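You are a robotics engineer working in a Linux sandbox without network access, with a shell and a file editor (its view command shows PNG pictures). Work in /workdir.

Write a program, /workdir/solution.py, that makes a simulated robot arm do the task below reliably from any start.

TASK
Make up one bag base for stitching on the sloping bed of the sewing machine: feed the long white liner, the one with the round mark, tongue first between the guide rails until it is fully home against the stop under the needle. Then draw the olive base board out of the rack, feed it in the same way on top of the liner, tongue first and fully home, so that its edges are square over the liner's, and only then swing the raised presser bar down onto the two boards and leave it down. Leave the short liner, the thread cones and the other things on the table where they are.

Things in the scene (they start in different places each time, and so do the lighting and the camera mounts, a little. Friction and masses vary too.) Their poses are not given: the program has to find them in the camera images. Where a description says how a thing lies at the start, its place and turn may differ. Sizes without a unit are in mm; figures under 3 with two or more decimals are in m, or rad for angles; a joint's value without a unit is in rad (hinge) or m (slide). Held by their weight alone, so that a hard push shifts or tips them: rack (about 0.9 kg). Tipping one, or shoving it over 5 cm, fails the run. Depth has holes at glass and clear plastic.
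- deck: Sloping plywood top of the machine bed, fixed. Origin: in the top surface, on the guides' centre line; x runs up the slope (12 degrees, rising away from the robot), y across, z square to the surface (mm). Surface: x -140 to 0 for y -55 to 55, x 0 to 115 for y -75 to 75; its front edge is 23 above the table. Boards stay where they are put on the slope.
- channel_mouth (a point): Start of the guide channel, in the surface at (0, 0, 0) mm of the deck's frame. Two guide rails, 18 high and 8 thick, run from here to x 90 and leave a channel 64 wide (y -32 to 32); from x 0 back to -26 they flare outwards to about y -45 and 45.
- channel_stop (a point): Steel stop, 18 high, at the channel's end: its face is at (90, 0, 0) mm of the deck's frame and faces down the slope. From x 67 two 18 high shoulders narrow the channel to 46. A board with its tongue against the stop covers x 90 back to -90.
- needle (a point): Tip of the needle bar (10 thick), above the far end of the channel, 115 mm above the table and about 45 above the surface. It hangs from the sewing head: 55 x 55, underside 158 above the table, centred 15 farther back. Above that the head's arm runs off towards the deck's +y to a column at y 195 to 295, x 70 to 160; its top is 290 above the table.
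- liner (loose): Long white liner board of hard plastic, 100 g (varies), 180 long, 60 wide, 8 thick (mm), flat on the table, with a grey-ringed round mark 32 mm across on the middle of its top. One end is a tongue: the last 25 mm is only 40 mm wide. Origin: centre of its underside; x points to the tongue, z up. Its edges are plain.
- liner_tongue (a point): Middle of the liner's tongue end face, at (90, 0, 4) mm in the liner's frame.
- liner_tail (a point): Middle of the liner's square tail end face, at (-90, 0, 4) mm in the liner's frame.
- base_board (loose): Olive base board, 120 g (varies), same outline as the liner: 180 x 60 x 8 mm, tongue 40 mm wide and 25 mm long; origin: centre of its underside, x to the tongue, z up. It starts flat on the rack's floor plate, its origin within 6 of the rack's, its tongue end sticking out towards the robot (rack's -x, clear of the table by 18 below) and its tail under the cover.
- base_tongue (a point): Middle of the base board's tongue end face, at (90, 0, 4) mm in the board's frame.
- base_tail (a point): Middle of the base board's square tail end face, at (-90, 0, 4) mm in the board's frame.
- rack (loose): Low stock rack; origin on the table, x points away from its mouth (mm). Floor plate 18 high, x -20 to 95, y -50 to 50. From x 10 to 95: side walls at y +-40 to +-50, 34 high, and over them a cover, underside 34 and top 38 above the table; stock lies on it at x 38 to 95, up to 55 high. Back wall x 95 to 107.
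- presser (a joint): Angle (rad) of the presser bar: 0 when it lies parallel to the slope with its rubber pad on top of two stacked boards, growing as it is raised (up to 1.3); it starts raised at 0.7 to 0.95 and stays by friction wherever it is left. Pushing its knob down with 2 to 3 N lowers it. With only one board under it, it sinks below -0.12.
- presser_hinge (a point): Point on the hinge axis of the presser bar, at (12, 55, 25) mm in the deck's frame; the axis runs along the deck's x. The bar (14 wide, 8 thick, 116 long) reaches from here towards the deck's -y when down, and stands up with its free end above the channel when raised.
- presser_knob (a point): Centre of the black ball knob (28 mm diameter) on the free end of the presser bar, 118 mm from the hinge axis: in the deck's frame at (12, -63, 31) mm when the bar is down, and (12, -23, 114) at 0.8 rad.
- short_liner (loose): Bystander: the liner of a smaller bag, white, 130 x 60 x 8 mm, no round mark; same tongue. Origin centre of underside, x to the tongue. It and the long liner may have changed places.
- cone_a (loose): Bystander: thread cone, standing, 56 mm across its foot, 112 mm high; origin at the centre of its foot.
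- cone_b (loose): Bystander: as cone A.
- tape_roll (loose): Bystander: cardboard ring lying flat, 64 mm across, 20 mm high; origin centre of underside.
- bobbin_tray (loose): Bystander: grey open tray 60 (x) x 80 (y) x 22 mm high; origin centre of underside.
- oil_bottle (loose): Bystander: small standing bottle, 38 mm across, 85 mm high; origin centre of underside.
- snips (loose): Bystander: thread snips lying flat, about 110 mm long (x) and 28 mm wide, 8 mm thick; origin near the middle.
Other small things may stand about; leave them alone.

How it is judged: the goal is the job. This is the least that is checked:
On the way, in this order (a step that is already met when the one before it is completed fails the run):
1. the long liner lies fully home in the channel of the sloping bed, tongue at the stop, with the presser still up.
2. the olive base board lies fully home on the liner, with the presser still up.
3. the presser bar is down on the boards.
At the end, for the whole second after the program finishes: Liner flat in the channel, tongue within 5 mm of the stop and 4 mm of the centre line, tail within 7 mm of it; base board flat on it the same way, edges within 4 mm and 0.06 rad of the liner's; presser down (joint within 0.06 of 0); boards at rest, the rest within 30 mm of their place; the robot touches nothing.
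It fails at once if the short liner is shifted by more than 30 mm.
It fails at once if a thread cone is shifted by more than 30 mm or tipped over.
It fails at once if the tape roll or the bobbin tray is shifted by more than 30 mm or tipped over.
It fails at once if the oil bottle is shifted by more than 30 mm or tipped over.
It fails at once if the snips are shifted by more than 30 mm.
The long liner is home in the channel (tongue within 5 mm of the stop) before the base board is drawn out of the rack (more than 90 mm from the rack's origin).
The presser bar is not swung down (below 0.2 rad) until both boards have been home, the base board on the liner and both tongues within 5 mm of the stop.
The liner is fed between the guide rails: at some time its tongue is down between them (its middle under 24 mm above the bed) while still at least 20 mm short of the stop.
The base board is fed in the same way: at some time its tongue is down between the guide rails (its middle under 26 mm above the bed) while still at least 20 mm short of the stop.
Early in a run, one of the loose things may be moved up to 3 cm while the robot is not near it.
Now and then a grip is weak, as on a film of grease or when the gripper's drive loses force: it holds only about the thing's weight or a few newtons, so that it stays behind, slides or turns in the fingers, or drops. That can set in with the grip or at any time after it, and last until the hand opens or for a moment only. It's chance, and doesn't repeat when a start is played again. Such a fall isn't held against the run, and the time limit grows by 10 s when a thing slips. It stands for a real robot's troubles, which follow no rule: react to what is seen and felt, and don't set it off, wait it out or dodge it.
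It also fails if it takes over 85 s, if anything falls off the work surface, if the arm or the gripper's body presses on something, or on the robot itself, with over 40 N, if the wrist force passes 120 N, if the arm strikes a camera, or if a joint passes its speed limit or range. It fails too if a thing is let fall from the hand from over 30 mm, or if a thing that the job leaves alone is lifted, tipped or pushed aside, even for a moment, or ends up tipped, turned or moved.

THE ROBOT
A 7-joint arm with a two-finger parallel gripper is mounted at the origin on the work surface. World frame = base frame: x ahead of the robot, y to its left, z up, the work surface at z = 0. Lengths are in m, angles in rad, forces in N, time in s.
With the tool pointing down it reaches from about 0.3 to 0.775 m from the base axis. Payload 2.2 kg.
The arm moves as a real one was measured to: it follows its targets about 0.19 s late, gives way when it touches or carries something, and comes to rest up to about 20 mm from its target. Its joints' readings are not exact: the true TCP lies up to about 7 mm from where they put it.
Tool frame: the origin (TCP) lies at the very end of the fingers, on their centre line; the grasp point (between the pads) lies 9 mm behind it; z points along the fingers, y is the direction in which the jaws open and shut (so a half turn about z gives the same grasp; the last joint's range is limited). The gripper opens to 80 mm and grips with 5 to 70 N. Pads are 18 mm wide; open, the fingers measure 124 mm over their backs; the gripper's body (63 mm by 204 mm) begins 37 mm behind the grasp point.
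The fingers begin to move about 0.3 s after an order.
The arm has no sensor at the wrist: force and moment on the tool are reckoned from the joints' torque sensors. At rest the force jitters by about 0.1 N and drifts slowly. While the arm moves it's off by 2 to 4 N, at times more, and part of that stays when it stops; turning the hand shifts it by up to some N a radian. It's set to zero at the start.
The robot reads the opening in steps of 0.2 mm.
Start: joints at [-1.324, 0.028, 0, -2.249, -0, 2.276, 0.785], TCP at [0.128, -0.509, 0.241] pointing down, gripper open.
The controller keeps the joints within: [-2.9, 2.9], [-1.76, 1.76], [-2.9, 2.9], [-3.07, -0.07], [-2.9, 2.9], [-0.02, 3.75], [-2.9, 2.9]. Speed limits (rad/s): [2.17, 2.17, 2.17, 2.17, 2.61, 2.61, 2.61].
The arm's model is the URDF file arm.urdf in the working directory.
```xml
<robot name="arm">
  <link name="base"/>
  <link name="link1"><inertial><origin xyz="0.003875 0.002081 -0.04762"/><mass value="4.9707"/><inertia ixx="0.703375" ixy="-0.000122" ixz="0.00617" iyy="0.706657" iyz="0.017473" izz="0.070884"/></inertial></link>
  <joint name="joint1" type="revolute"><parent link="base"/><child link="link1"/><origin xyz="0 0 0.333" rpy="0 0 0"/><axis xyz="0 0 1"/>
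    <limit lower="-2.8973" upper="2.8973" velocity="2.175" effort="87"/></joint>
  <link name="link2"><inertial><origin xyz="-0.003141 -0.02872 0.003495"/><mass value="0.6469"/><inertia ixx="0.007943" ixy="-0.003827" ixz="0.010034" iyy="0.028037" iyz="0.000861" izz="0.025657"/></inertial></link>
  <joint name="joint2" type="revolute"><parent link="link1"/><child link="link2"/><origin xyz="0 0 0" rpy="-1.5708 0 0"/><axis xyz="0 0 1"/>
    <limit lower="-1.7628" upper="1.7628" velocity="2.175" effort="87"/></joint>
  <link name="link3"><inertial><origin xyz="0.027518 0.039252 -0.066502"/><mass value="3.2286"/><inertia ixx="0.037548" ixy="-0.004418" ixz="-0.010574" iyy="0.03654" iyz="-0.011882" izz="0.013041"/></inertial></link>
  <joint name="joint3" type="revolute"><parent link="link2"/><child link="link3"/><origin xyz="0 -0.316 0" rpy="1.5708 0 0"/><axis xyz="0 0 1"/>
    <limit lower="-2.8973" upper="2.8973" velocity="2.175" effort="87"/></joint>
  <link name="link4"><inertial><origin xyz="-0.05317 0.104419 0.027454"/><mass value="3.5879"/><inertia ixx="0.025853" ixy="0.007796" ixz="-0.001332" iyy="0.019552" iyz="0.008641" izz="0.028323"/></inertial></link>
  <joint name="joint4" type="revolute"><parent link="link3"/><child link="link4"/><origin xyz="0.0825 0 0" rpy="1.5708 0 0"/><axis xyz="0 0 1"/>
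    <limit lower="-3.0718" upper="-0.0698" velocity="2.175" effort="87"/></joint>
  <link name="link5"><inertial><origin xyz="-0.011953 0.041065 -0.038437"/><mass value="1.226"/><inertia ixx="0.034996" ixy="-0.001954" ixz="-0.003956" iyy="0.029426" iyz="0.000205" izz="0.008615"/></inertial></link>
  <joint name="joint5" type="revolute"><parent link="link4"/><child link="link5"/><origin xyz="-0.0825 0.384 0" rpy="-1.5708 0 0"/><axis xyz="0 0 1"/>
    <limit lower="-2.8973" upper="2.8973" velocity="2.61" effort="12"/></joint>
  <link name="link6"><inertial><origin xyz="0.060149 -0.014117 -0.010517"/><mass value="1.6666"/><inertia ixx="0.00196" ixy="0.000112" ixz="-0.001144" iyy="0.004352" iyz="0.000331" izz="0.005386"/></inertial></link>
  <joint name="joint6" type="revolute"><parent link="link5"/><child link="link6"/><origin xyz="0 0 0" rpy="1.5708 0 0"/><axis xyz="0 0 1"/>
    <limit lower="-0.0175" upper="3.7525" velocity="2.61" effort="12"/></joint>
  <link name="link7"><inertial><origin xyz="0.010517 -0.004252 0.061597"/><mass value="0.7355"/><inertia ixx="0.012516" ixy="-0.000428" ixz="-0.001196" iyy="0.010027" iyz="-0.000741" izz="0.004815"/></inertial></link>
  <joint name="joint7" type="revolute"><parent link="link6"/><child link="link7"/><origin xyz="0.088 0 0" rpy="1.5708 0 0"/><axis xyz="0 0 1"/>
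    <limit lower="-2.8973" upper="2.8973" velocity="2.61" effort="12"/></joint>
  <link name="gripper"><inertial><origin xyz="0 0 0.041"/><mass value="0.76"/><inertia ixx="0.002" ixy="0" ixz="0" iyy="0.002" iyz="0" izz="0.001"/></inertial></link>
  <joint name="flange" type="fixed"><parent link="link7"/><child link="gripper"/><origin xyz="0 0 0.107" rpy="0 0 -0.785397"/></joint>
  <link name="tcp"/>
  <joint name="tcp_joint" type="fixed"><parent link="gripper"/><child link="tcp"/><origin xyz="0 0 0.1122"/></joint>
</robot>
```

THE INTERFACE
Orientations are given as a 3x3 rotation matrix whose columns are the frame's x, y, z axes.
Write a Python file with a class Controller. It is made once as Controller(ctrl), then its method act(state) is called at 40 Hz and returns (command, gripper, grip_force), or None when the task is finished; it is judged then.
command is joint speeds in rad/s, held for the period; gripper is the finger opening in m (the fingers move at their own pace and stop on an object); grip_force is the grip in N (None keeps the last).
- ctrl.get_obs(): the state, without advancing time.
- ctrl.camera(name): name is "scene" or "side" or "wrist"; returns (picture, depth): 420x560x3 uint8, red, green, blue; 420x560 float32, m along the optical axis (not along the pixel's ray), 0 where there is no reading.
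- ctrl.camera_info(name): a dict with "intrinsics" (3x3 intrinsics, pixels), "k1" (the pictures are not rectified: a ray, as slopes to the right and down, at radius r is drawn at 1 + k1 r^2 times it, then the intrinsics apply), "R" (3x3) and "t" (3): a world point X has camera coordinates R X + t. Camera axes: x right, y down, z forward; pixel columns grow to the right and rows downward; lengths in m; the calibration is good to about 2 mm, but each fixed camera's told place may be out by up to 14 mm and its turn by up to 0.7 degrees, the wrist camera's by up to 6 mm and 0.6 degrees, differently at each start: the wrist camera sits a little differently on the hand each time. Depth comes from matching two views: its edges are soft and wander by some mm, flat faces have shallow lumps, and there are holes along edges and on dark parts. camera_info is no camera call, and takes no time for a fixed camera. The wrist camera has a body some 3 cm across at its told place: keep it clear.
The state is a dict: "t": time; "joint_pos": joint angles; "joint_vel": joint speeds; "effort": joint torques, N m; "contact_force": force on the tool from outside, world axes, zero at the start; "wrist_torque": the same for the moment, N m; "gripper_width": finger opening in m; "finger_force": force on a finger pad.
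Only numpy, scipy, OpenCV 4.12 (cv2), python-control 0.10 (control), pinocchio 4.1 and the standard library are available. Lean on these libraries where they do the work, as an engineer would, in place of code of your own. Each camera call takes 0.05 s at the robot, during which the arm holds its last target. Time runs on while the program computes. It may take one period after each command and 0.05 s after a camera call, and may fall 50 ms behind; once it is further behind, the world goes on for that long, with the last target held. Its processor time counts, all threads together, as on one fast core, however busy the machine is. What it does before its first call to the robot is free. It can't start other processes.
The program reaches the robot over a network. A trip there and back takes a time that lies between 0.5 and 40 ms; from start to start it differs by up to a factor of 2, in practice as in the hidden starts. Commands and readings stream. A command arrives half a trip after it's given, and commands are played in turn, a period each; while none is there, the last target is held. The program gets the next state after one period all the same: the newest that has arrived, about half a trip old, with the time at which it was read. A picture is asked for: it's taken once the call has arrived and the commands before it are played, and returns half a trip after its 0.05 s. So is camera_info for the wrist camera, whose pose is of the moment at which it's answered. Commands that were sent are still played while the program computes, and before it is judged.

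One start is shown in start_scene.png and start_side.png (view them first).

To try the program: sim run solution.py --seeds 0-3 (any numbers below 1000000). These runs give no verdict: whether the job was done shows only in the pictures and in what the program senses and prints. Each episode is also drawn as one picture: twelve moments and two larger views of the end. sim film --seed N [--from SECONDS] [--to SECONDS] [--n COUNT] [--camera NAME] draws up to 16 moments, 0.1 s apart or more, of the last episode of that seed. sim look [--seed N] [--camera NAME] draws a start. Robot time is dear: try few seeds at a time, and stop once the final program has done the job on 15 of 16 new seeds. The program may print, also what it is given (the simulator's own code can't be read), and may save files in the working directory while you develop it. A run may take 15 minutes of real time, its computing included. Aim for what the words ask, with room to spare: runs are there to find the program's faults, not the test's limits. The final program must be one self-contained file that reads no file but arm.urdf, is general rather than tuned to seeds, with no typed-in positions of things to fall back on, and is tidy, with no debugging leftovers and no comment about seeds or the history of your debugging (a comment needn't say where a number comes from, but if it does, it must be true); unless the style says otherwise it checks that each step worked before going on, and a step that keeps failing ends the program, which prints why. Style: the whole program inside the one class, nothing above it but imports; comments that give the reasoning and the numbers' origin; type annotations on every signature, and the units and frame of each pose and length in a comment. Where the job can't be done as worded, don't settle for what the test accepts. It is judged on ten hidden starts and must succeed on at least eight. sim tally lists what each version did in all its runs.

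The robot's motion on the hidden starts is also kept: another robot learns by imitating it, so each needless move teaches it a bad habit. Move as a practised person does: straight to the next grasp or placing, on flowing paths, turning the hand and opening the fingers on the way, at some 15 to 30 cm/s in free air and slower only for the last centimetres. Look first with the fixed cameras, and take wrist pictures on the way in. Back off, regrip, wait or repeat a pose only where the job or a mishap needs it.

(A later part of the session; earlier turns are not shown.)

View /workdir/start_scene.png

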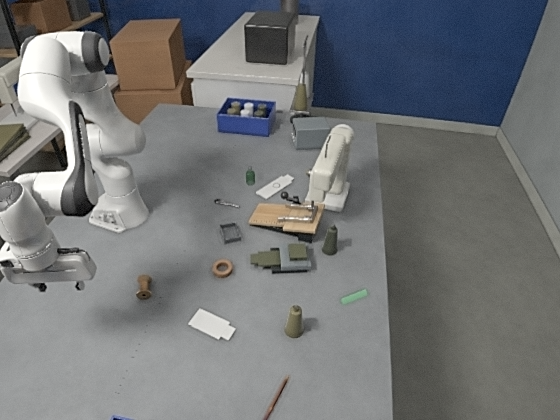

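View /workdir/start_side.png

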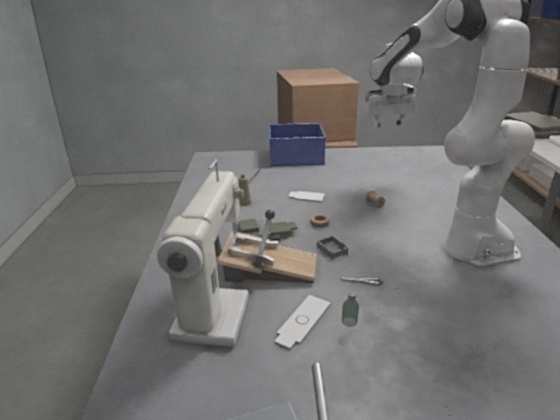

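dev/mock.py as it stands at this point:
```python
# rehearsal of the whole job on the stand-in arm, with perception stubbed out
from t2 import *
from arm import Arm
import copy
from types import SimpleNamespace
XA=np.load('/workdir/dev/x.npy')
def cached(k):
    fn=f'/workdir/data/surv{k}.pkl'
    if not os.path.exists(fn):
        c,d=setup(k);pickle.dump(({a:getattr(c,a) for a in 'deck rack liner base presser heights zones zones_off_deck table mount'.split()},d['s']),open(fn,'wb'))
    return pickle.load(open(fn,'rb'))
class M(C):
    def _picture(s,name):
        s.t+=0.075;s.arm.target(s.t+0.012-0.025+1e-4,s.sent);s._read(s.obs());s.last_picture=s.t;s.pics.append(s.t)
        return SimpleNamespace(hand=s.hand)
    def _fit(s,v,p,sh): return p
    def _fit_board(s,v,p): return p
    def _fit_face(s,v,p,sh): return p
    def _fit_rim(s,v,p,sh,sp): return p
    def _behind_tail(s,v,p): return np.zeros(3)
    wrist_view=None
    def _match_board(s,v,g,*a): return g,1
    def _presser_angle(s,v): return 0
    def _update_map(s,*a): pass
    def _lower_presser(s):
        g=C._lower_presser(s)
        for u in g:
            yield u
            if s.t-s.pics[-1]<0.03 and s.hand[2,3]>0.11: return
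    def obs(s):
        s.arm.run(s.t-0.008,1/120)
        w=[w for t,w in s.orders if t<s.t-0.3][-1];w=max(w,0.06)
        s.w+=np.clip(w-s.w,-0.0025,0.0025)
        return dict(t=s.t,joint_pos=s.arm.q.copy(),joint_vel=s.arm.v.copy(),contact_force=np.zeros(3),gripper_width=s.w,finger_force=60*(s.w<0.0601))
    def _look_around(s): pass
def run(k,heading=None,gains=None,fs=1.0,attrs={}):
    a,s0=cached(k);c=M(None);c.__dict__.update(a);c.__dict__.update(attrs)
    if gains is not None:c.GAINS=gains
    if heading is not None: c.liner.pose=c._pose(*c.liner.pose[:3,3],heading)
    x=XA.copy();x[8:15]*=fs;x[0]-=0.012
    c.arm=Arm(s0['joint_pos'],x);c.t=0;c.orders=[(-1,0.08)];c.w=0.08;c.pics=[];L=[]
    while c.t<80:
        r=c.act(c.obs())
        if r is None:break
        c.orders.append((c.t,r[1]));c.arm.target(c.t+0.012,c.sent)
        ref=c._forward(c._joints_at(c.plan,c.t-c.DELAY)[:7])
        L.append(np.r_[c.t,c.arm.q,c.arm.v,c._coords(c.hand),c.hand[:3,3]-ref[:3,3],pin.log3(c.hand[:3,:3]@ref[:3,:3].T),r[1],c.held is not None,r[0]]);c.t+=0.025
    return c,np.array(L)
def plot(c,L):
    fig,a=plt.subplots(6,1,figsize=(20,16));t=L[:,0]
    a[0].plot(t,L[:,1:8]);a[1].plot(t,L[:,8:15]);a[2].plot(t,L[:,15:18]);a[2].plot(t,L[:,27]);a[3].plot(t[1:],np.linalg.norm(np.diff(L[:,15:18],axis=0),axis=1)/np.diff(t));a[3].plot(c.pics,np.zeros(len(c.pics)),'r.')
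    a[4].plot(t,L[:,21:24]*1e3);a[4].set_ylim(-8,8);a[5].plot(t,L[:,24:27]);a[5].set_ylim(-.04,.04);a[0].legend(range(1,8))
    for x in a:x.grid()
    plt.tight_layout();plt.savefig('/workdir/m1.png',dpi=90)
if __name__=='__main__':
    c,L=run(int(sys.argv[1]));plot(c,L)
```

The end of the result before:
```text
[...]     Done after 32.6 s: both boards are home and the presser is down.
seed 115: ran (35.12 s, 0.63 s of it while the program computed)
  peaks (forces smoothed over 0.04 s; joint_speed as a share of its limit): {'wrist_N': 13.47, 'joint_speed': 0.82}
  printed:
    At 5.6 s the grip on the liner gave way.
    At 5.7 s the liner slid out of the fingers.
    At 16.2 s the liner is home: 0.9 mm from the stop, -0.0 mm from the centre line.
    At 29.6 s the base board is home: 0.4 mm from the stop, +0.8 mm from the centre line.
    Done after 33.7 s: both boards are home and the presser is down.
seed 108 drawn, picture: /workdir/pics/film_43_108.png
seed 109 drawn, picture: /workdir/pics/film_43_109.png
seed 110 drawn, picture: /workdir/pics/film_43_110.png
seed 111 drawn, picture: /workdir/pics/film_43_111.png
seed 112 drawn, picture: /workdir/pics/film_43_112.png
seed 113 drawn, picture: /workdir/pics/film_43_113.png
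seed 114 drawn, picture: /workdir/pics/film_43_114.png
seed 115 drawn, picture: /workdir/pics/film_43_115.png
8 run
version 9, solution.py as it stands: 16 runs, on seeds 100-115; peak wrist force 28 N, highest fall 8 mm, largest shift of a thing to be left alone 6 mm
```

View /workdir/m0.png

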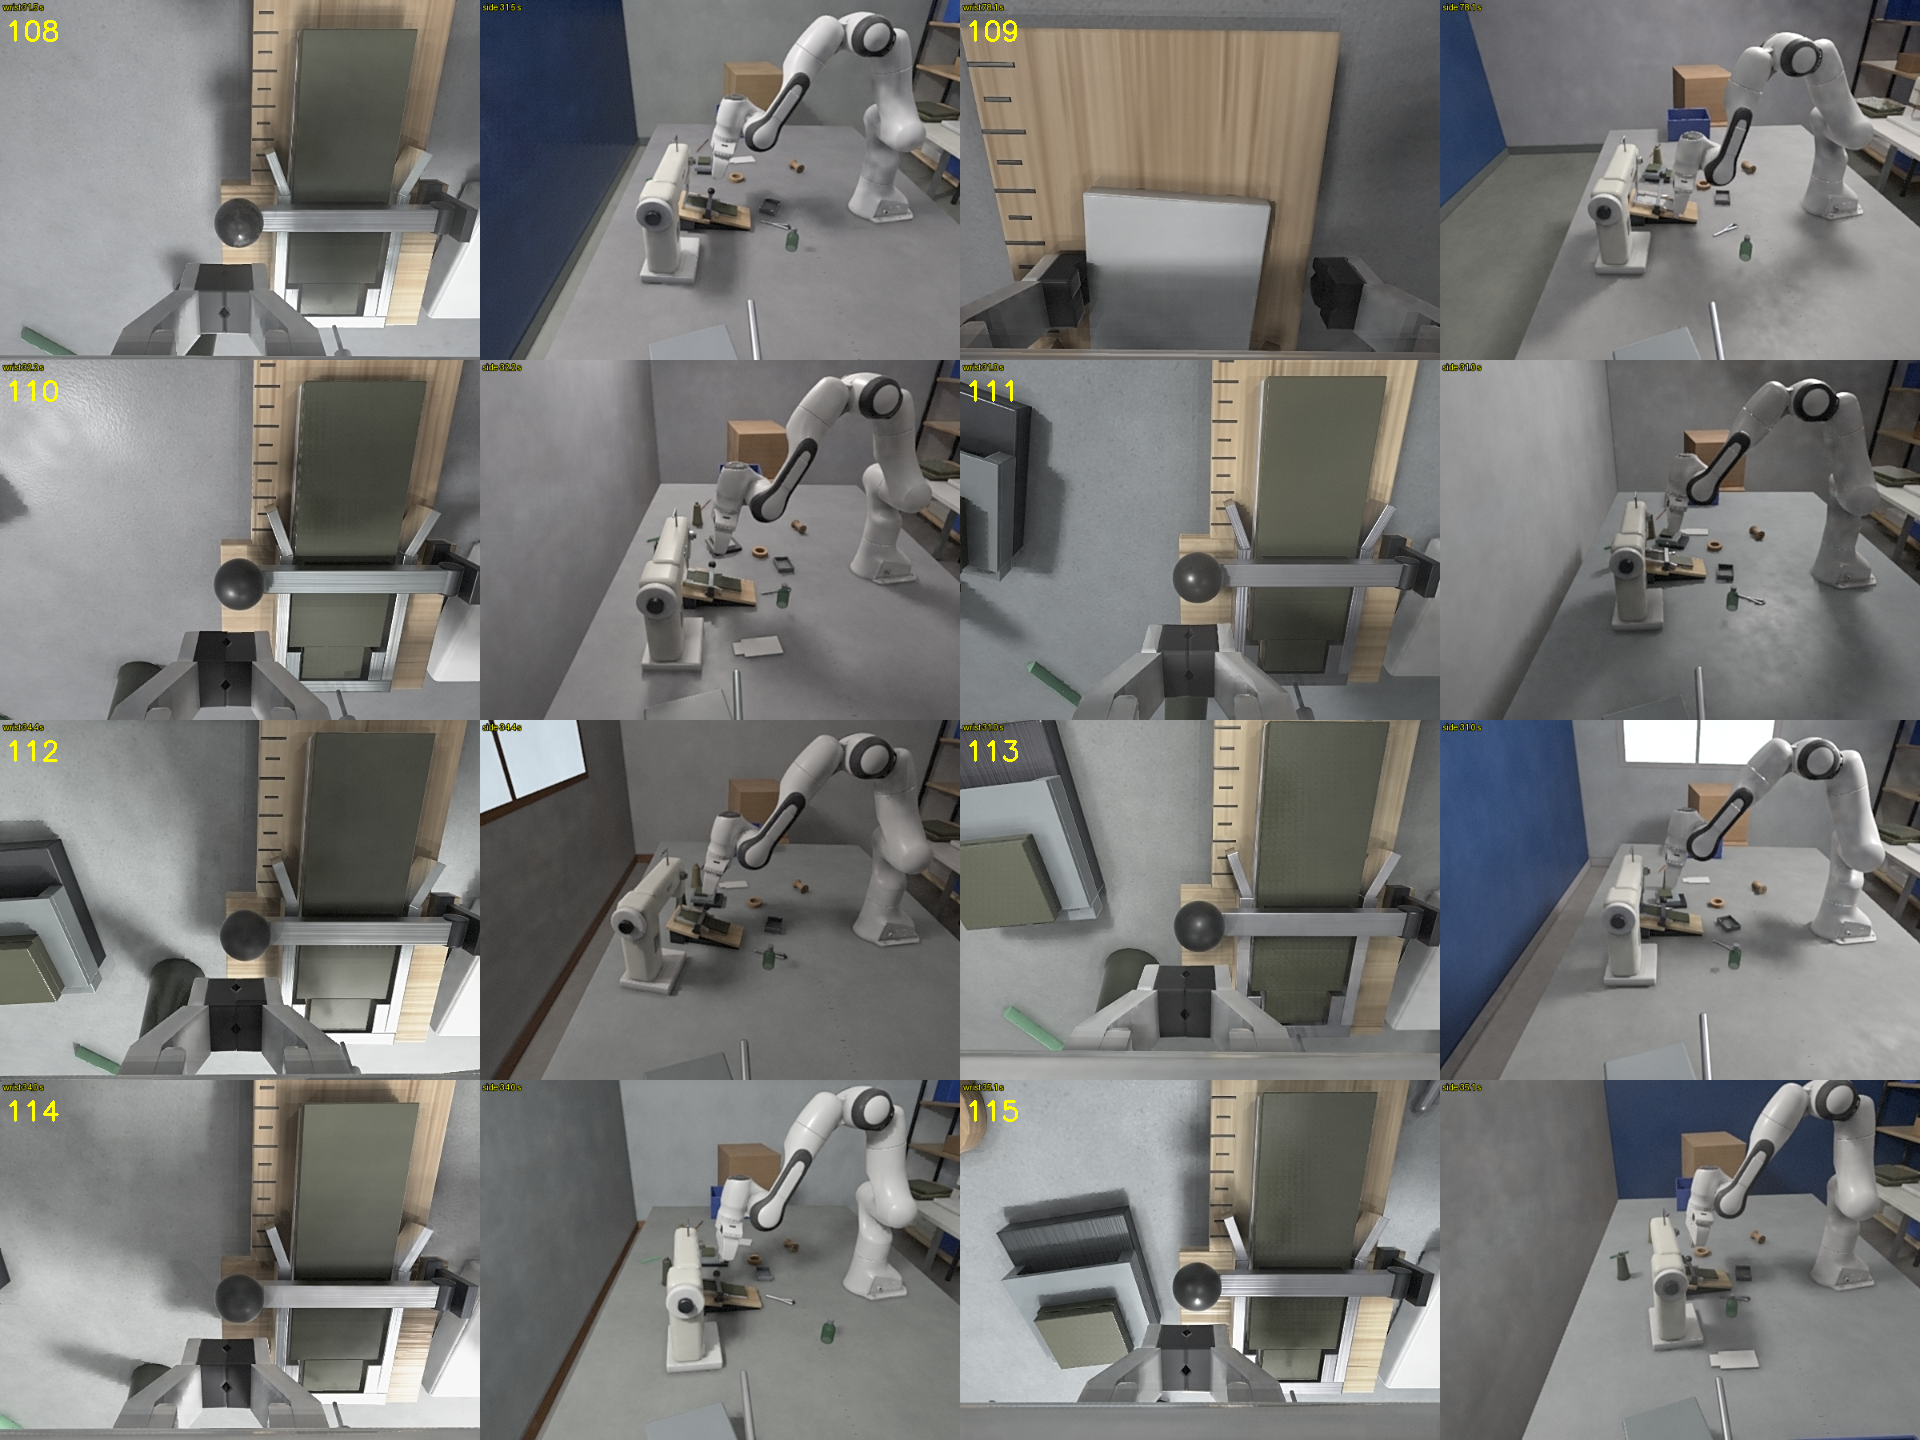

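```bash
cd /workdir && mv data/run* data/old; (cat solution.py dev/trace_tail.py; echo "Controller.TRIES=1") > dev/traced.py; for s in 108 109 110 111 112 113 114 115; do sim film --seed $s --n 2 --camera scene; done > dev/films.txt; python3 - <<'E'
import cv2,numpy as np
R=[]
for l in open('/workdir/dev/films.txt'):
    f=l.split()[-1];im=cv2.imread(f);a,b=im[:,:600],im[:,600:]
    hp=lambda x:cv2.GaussianBlur(np.log(x+10.),(0,0),.8)-cv2.GaussianBlur(np.log(x+10.),(0,0),3)
    d=np.clip(np.abs(hp(a)-hp(b))*1500,0,255).astype(np.uint8)
    c=lambda x:cv2.resize(x[120:390,130:450],None,fx=1.5,fy=1.5)
    t=np.hstack([c(a),c(d)]);cv2.putText(t,f[-7:-4],(5,30),0,.9,(0,255,255),2);R.append(t)
cv2.imwrite('/workdir/m1.png',np.vstack([np.hstack(R[i:i+2]) for i in range(0,8,2)]))
E
```

View /workdir/m1.png

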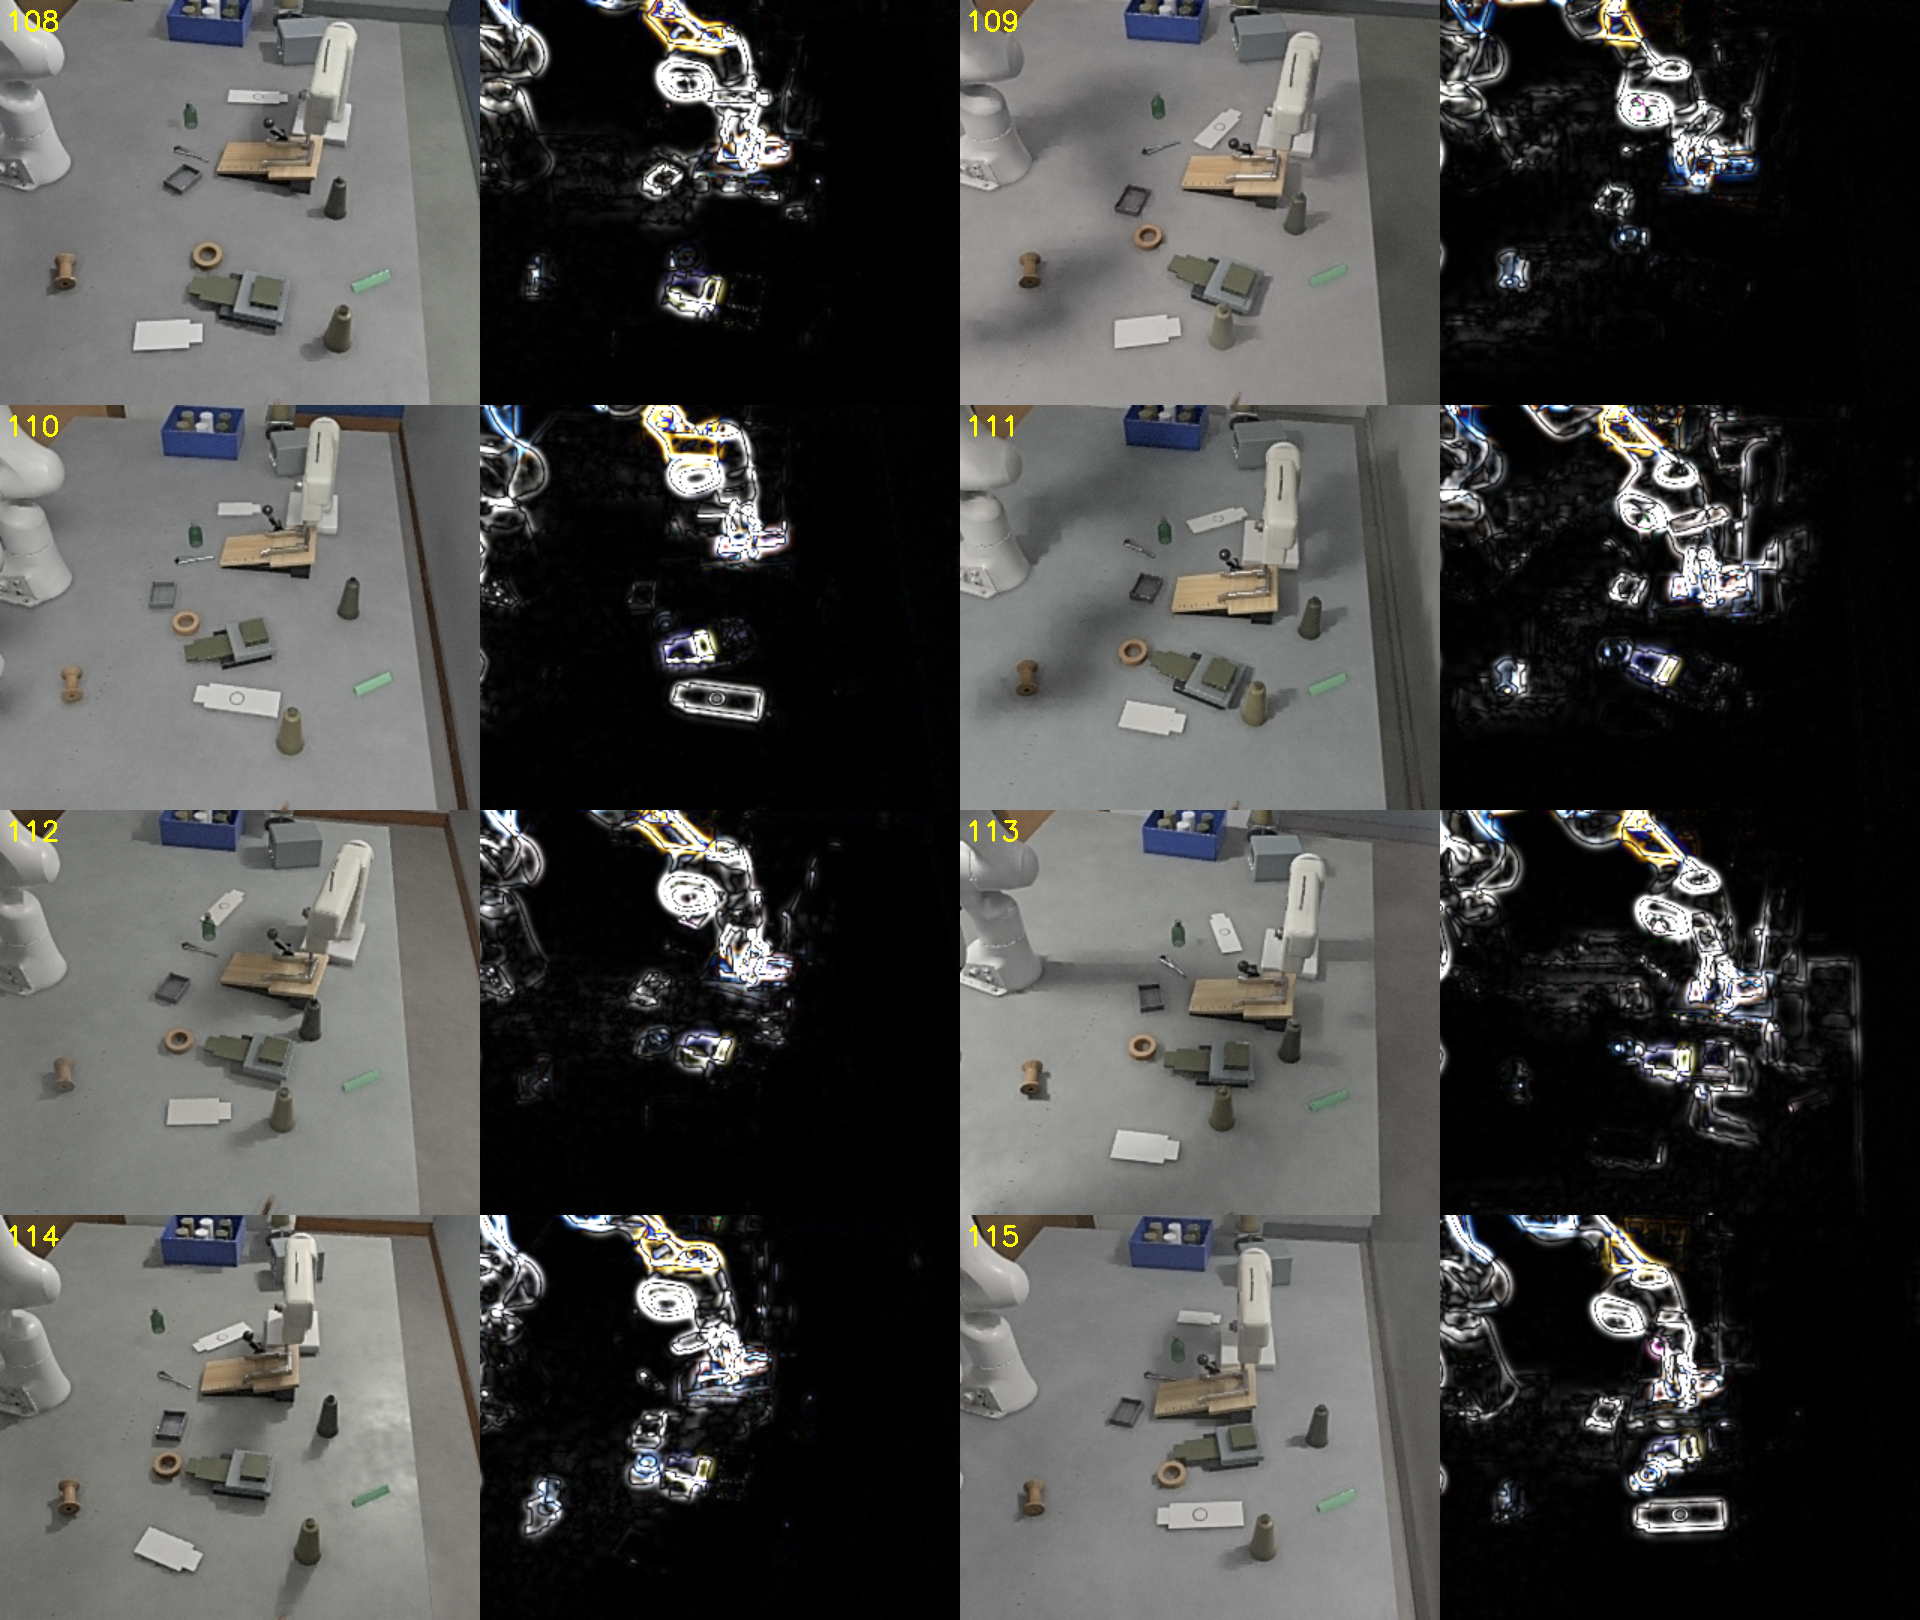

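```bash
cd /workdir && sim film --seed 115 --from 4.8 --to 10.8 --n 16 --camera wrist; sim film --seed 115 --from 5.0 --to 7.0 --n 4 --camera scene; sim run dev/traced.py --seeds 109; cd dev; python3 show.py 0 0 60 | grep -v load
```

```text
picture: /workdir/pics/part_21_115.png
picture: /workdir/pics/part_22_115.png
seed 109: ran (14.29 s, 0.71 s of it while the program computed)
  peaks (forces smoothed over 0.04 s; joint_speed as a share of its limit): {'wrist_N': 27.28, 'joint_speed': 0.5}
  printed:
    presser 0.7669021572888007 [-0.3969 -0.5863  0.2715]
    7.5 grip [-58.2  -0.5   1.7] want -0.058 w 0.059458
    12.9 liner not home [ -0.9 -10.6  -0.  -53.1  -1.4   1.2] [ -5.8 -10.6]
    At 12.9 s the liner does not lie in the channel.
    Stopped after 12.8 s: the liner is not home after 1 tries.
    /workdir/data/run0_4170.pkl
seed 109 drawn, picture: /workdir/pics/film_44_109.png
1 run
3.9 deck  [ 2.1  1.6  0.8  8.9 -0.4 -9.4] hand [-218. -128.  162.]
4.4 deck  [  1.   -1.4   0.5 -12.4   2.6 -12.6] hand [-184.  -46.  140.]
4.8 deck  [-0.3  0.2 -0.1 -0.6  3.4 -9.4] hand [-152.   37.  119.]
5.3 deck  [ -2.4  -0.8   0.4  -6.2   3.6 -11.6] hand [-119.  121.   97.]
6.0    board (array([  1.8,   0.4,  -1.9, -18.4,   0.4,  -8.5]), 'hand in board', array([-31.7,  -1.5,  95.2,  23.3,   2.6,   5.7]))
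6.6    board (array([ 0.6,  0.9, -0.3,  9.7, -2.2,  0.3]), 'hand in board', array([-57.3,  -1.2,  29. ,  -6.6,   3.5,  -3. ]))
8.5 deck  [ -3.   -0.8  -2.   -5.7  14.5 -20.7] hand [-150.  116.   29.]
10.9 deck  [-0.  -0.5 -0.3 -3.8  2.  -3.3] hand [-98.  -9.  19.]
12.9 deck  [ 0.  0.  0.  0.  0. -0.] hand [-60.  -1.   1.]
12.9    board (array([ -0.9, -10.6,  -0. , -53.1,  -1.4,   1.2]), 'hand in board', array([-59.8,   6.8,   1.4,  54.4,   5.2,  -6.9]))
```

View /workdir/m0.png

View /workdir/m1.png

View /workdir/pics/part_21_115.png

View /workdir/pics/part_22_115.png

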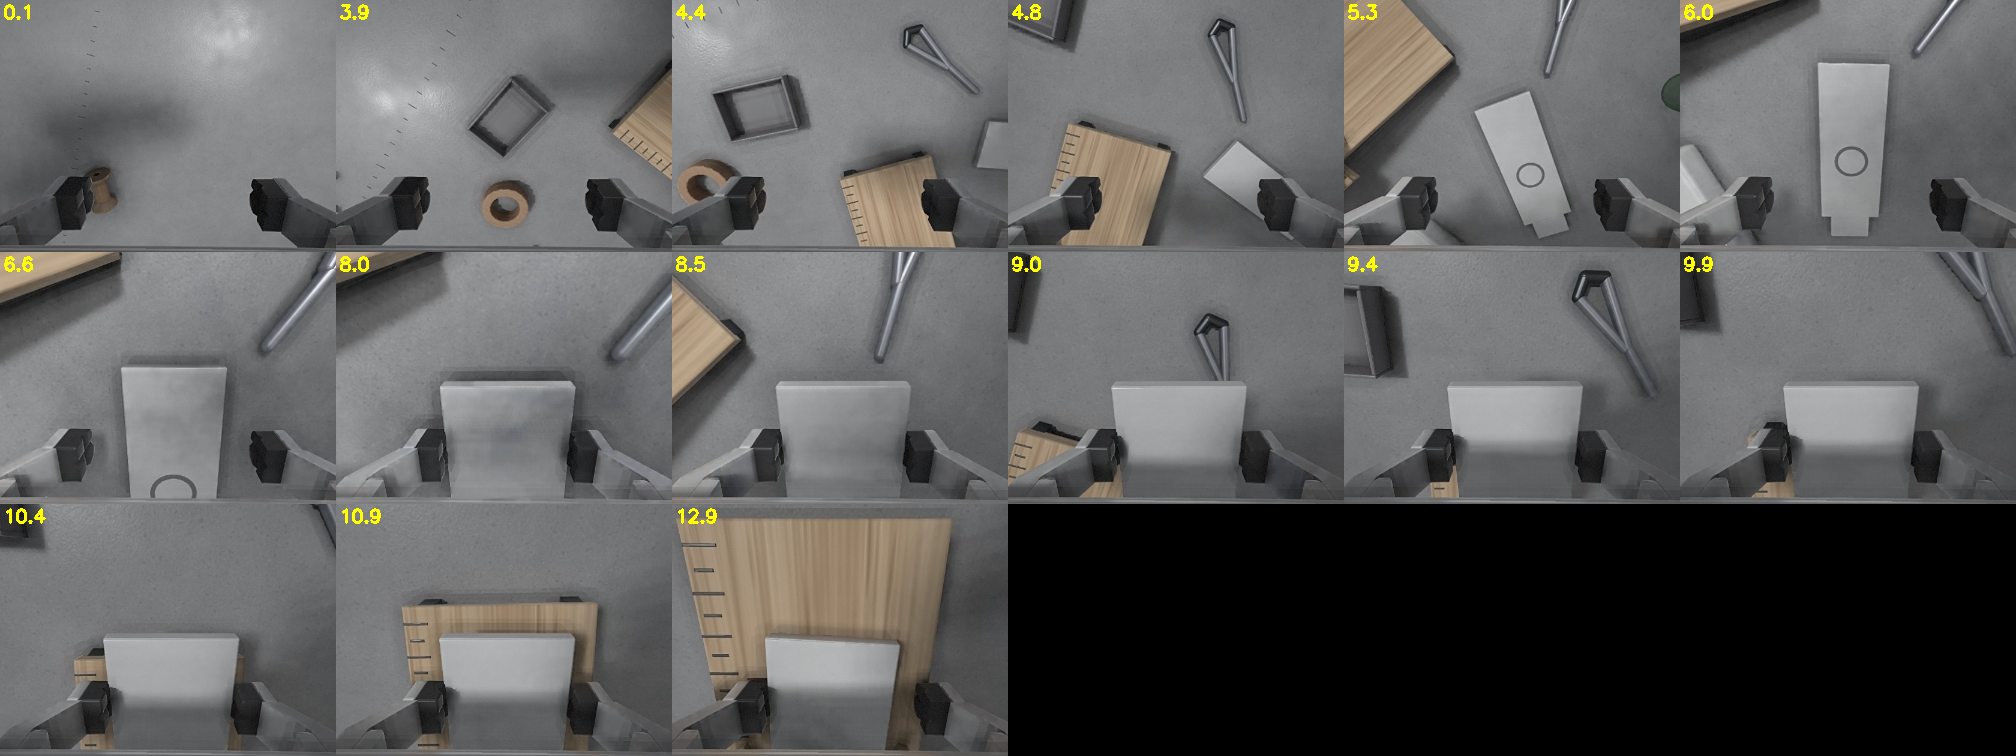

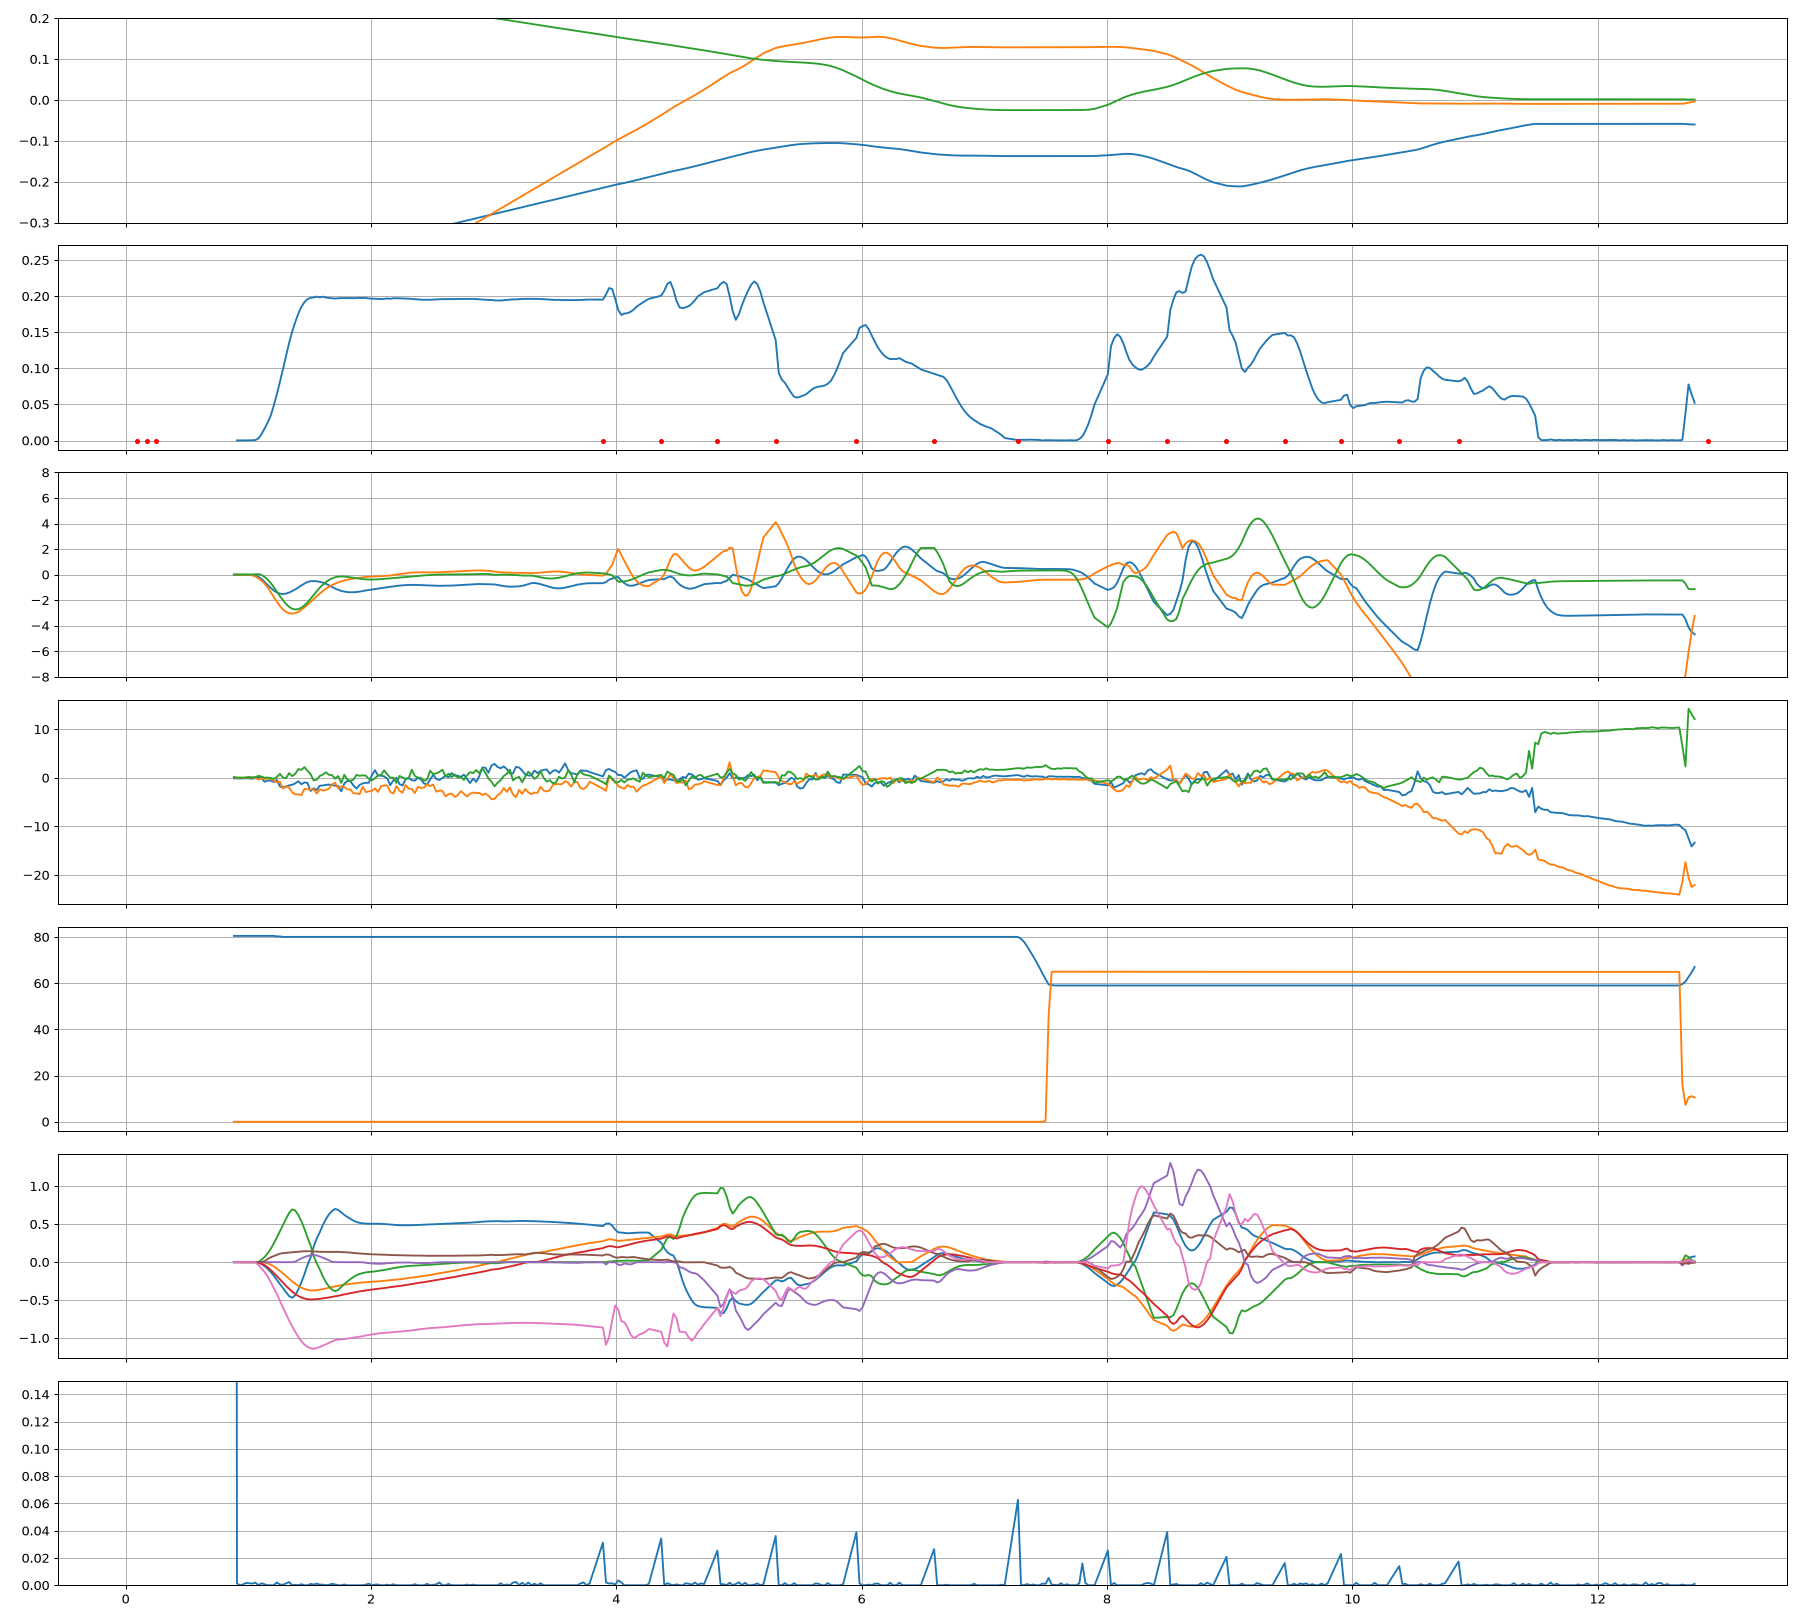

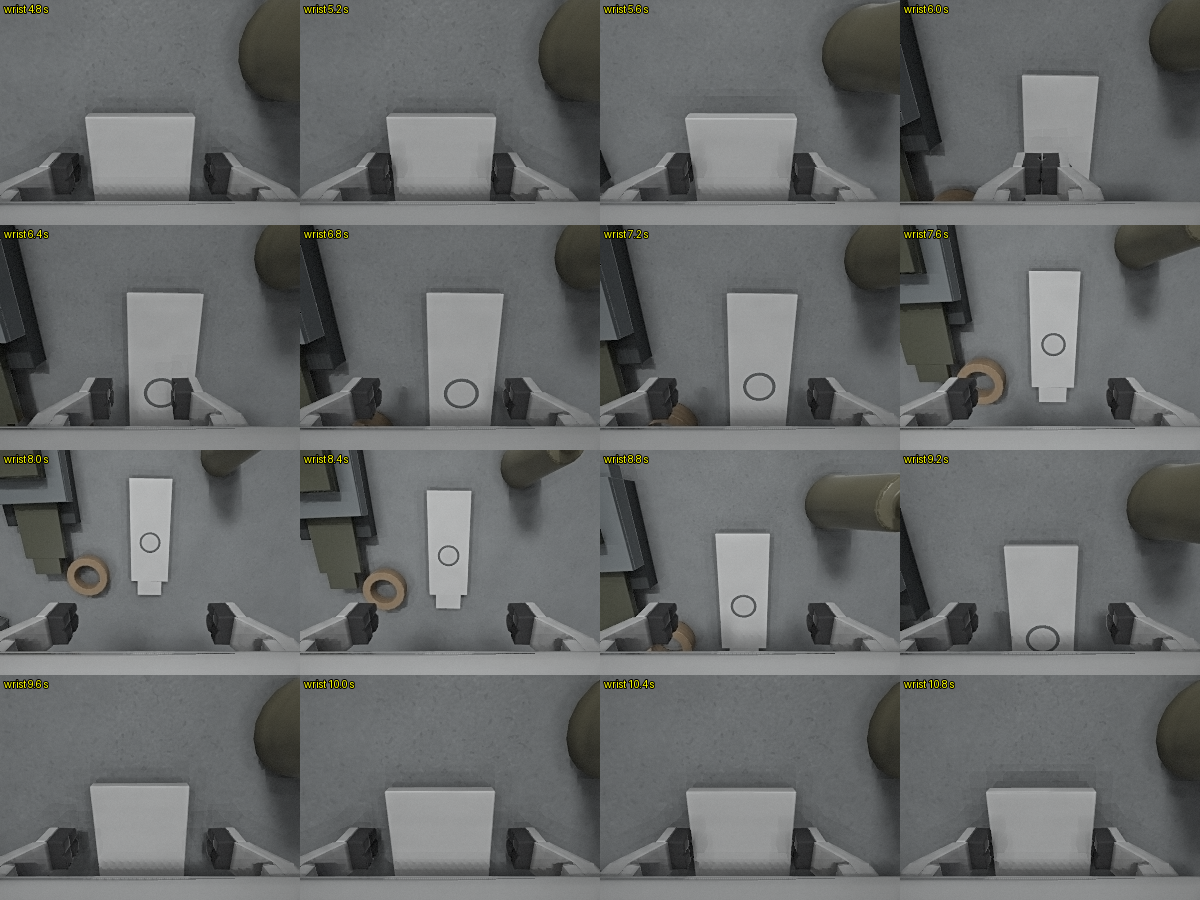

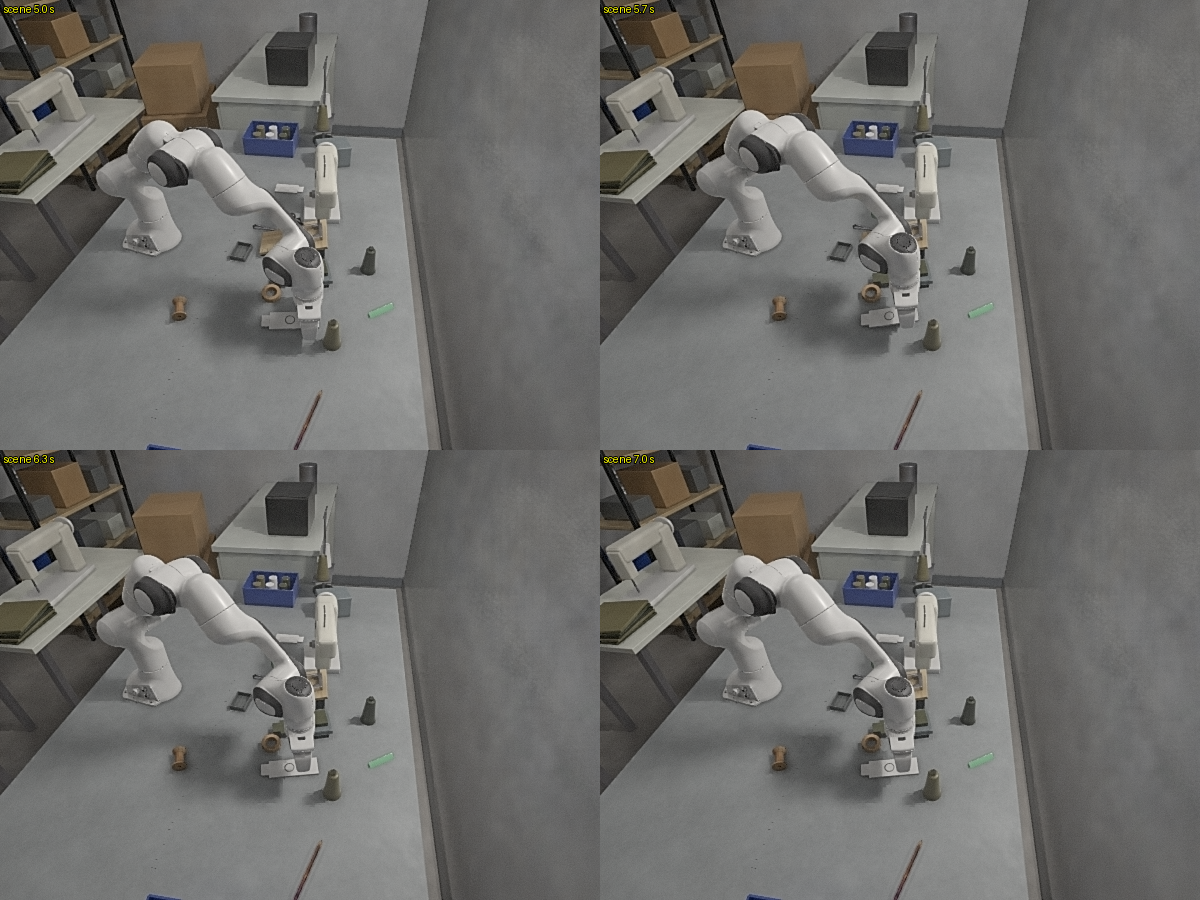

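```bash
cd /workdir && sim film --seed 109 --from 14 --to 14.2 --n 1 --camera scene; sim film --seed 109 --from 9.6 --to 11.6 --n 4 --camera side;  sim film --seed 109 --from 9.6 --to 11.6 --n 4 --camera scene; python3 -c "
import cv2,glob
for f in sorted(glob.glob('pics/part*109*')): print(f,cv2.imread(f).shape)"
```

View /workdir/pics/film_43_109.png

```text
picture: /workdir/pics/part_23_109.png
picture: /workdir/pics/part_24_109.png
picture: /workdir/pics/part_25_109.png
pics/part_14_109.png (450, 1200, 3)
pics/part_23_109.png (450, 1200, 3)
pics/part_24_109.png (900, 1200, 3)
pics/part_25_109.png (900, 1200, 3)
```

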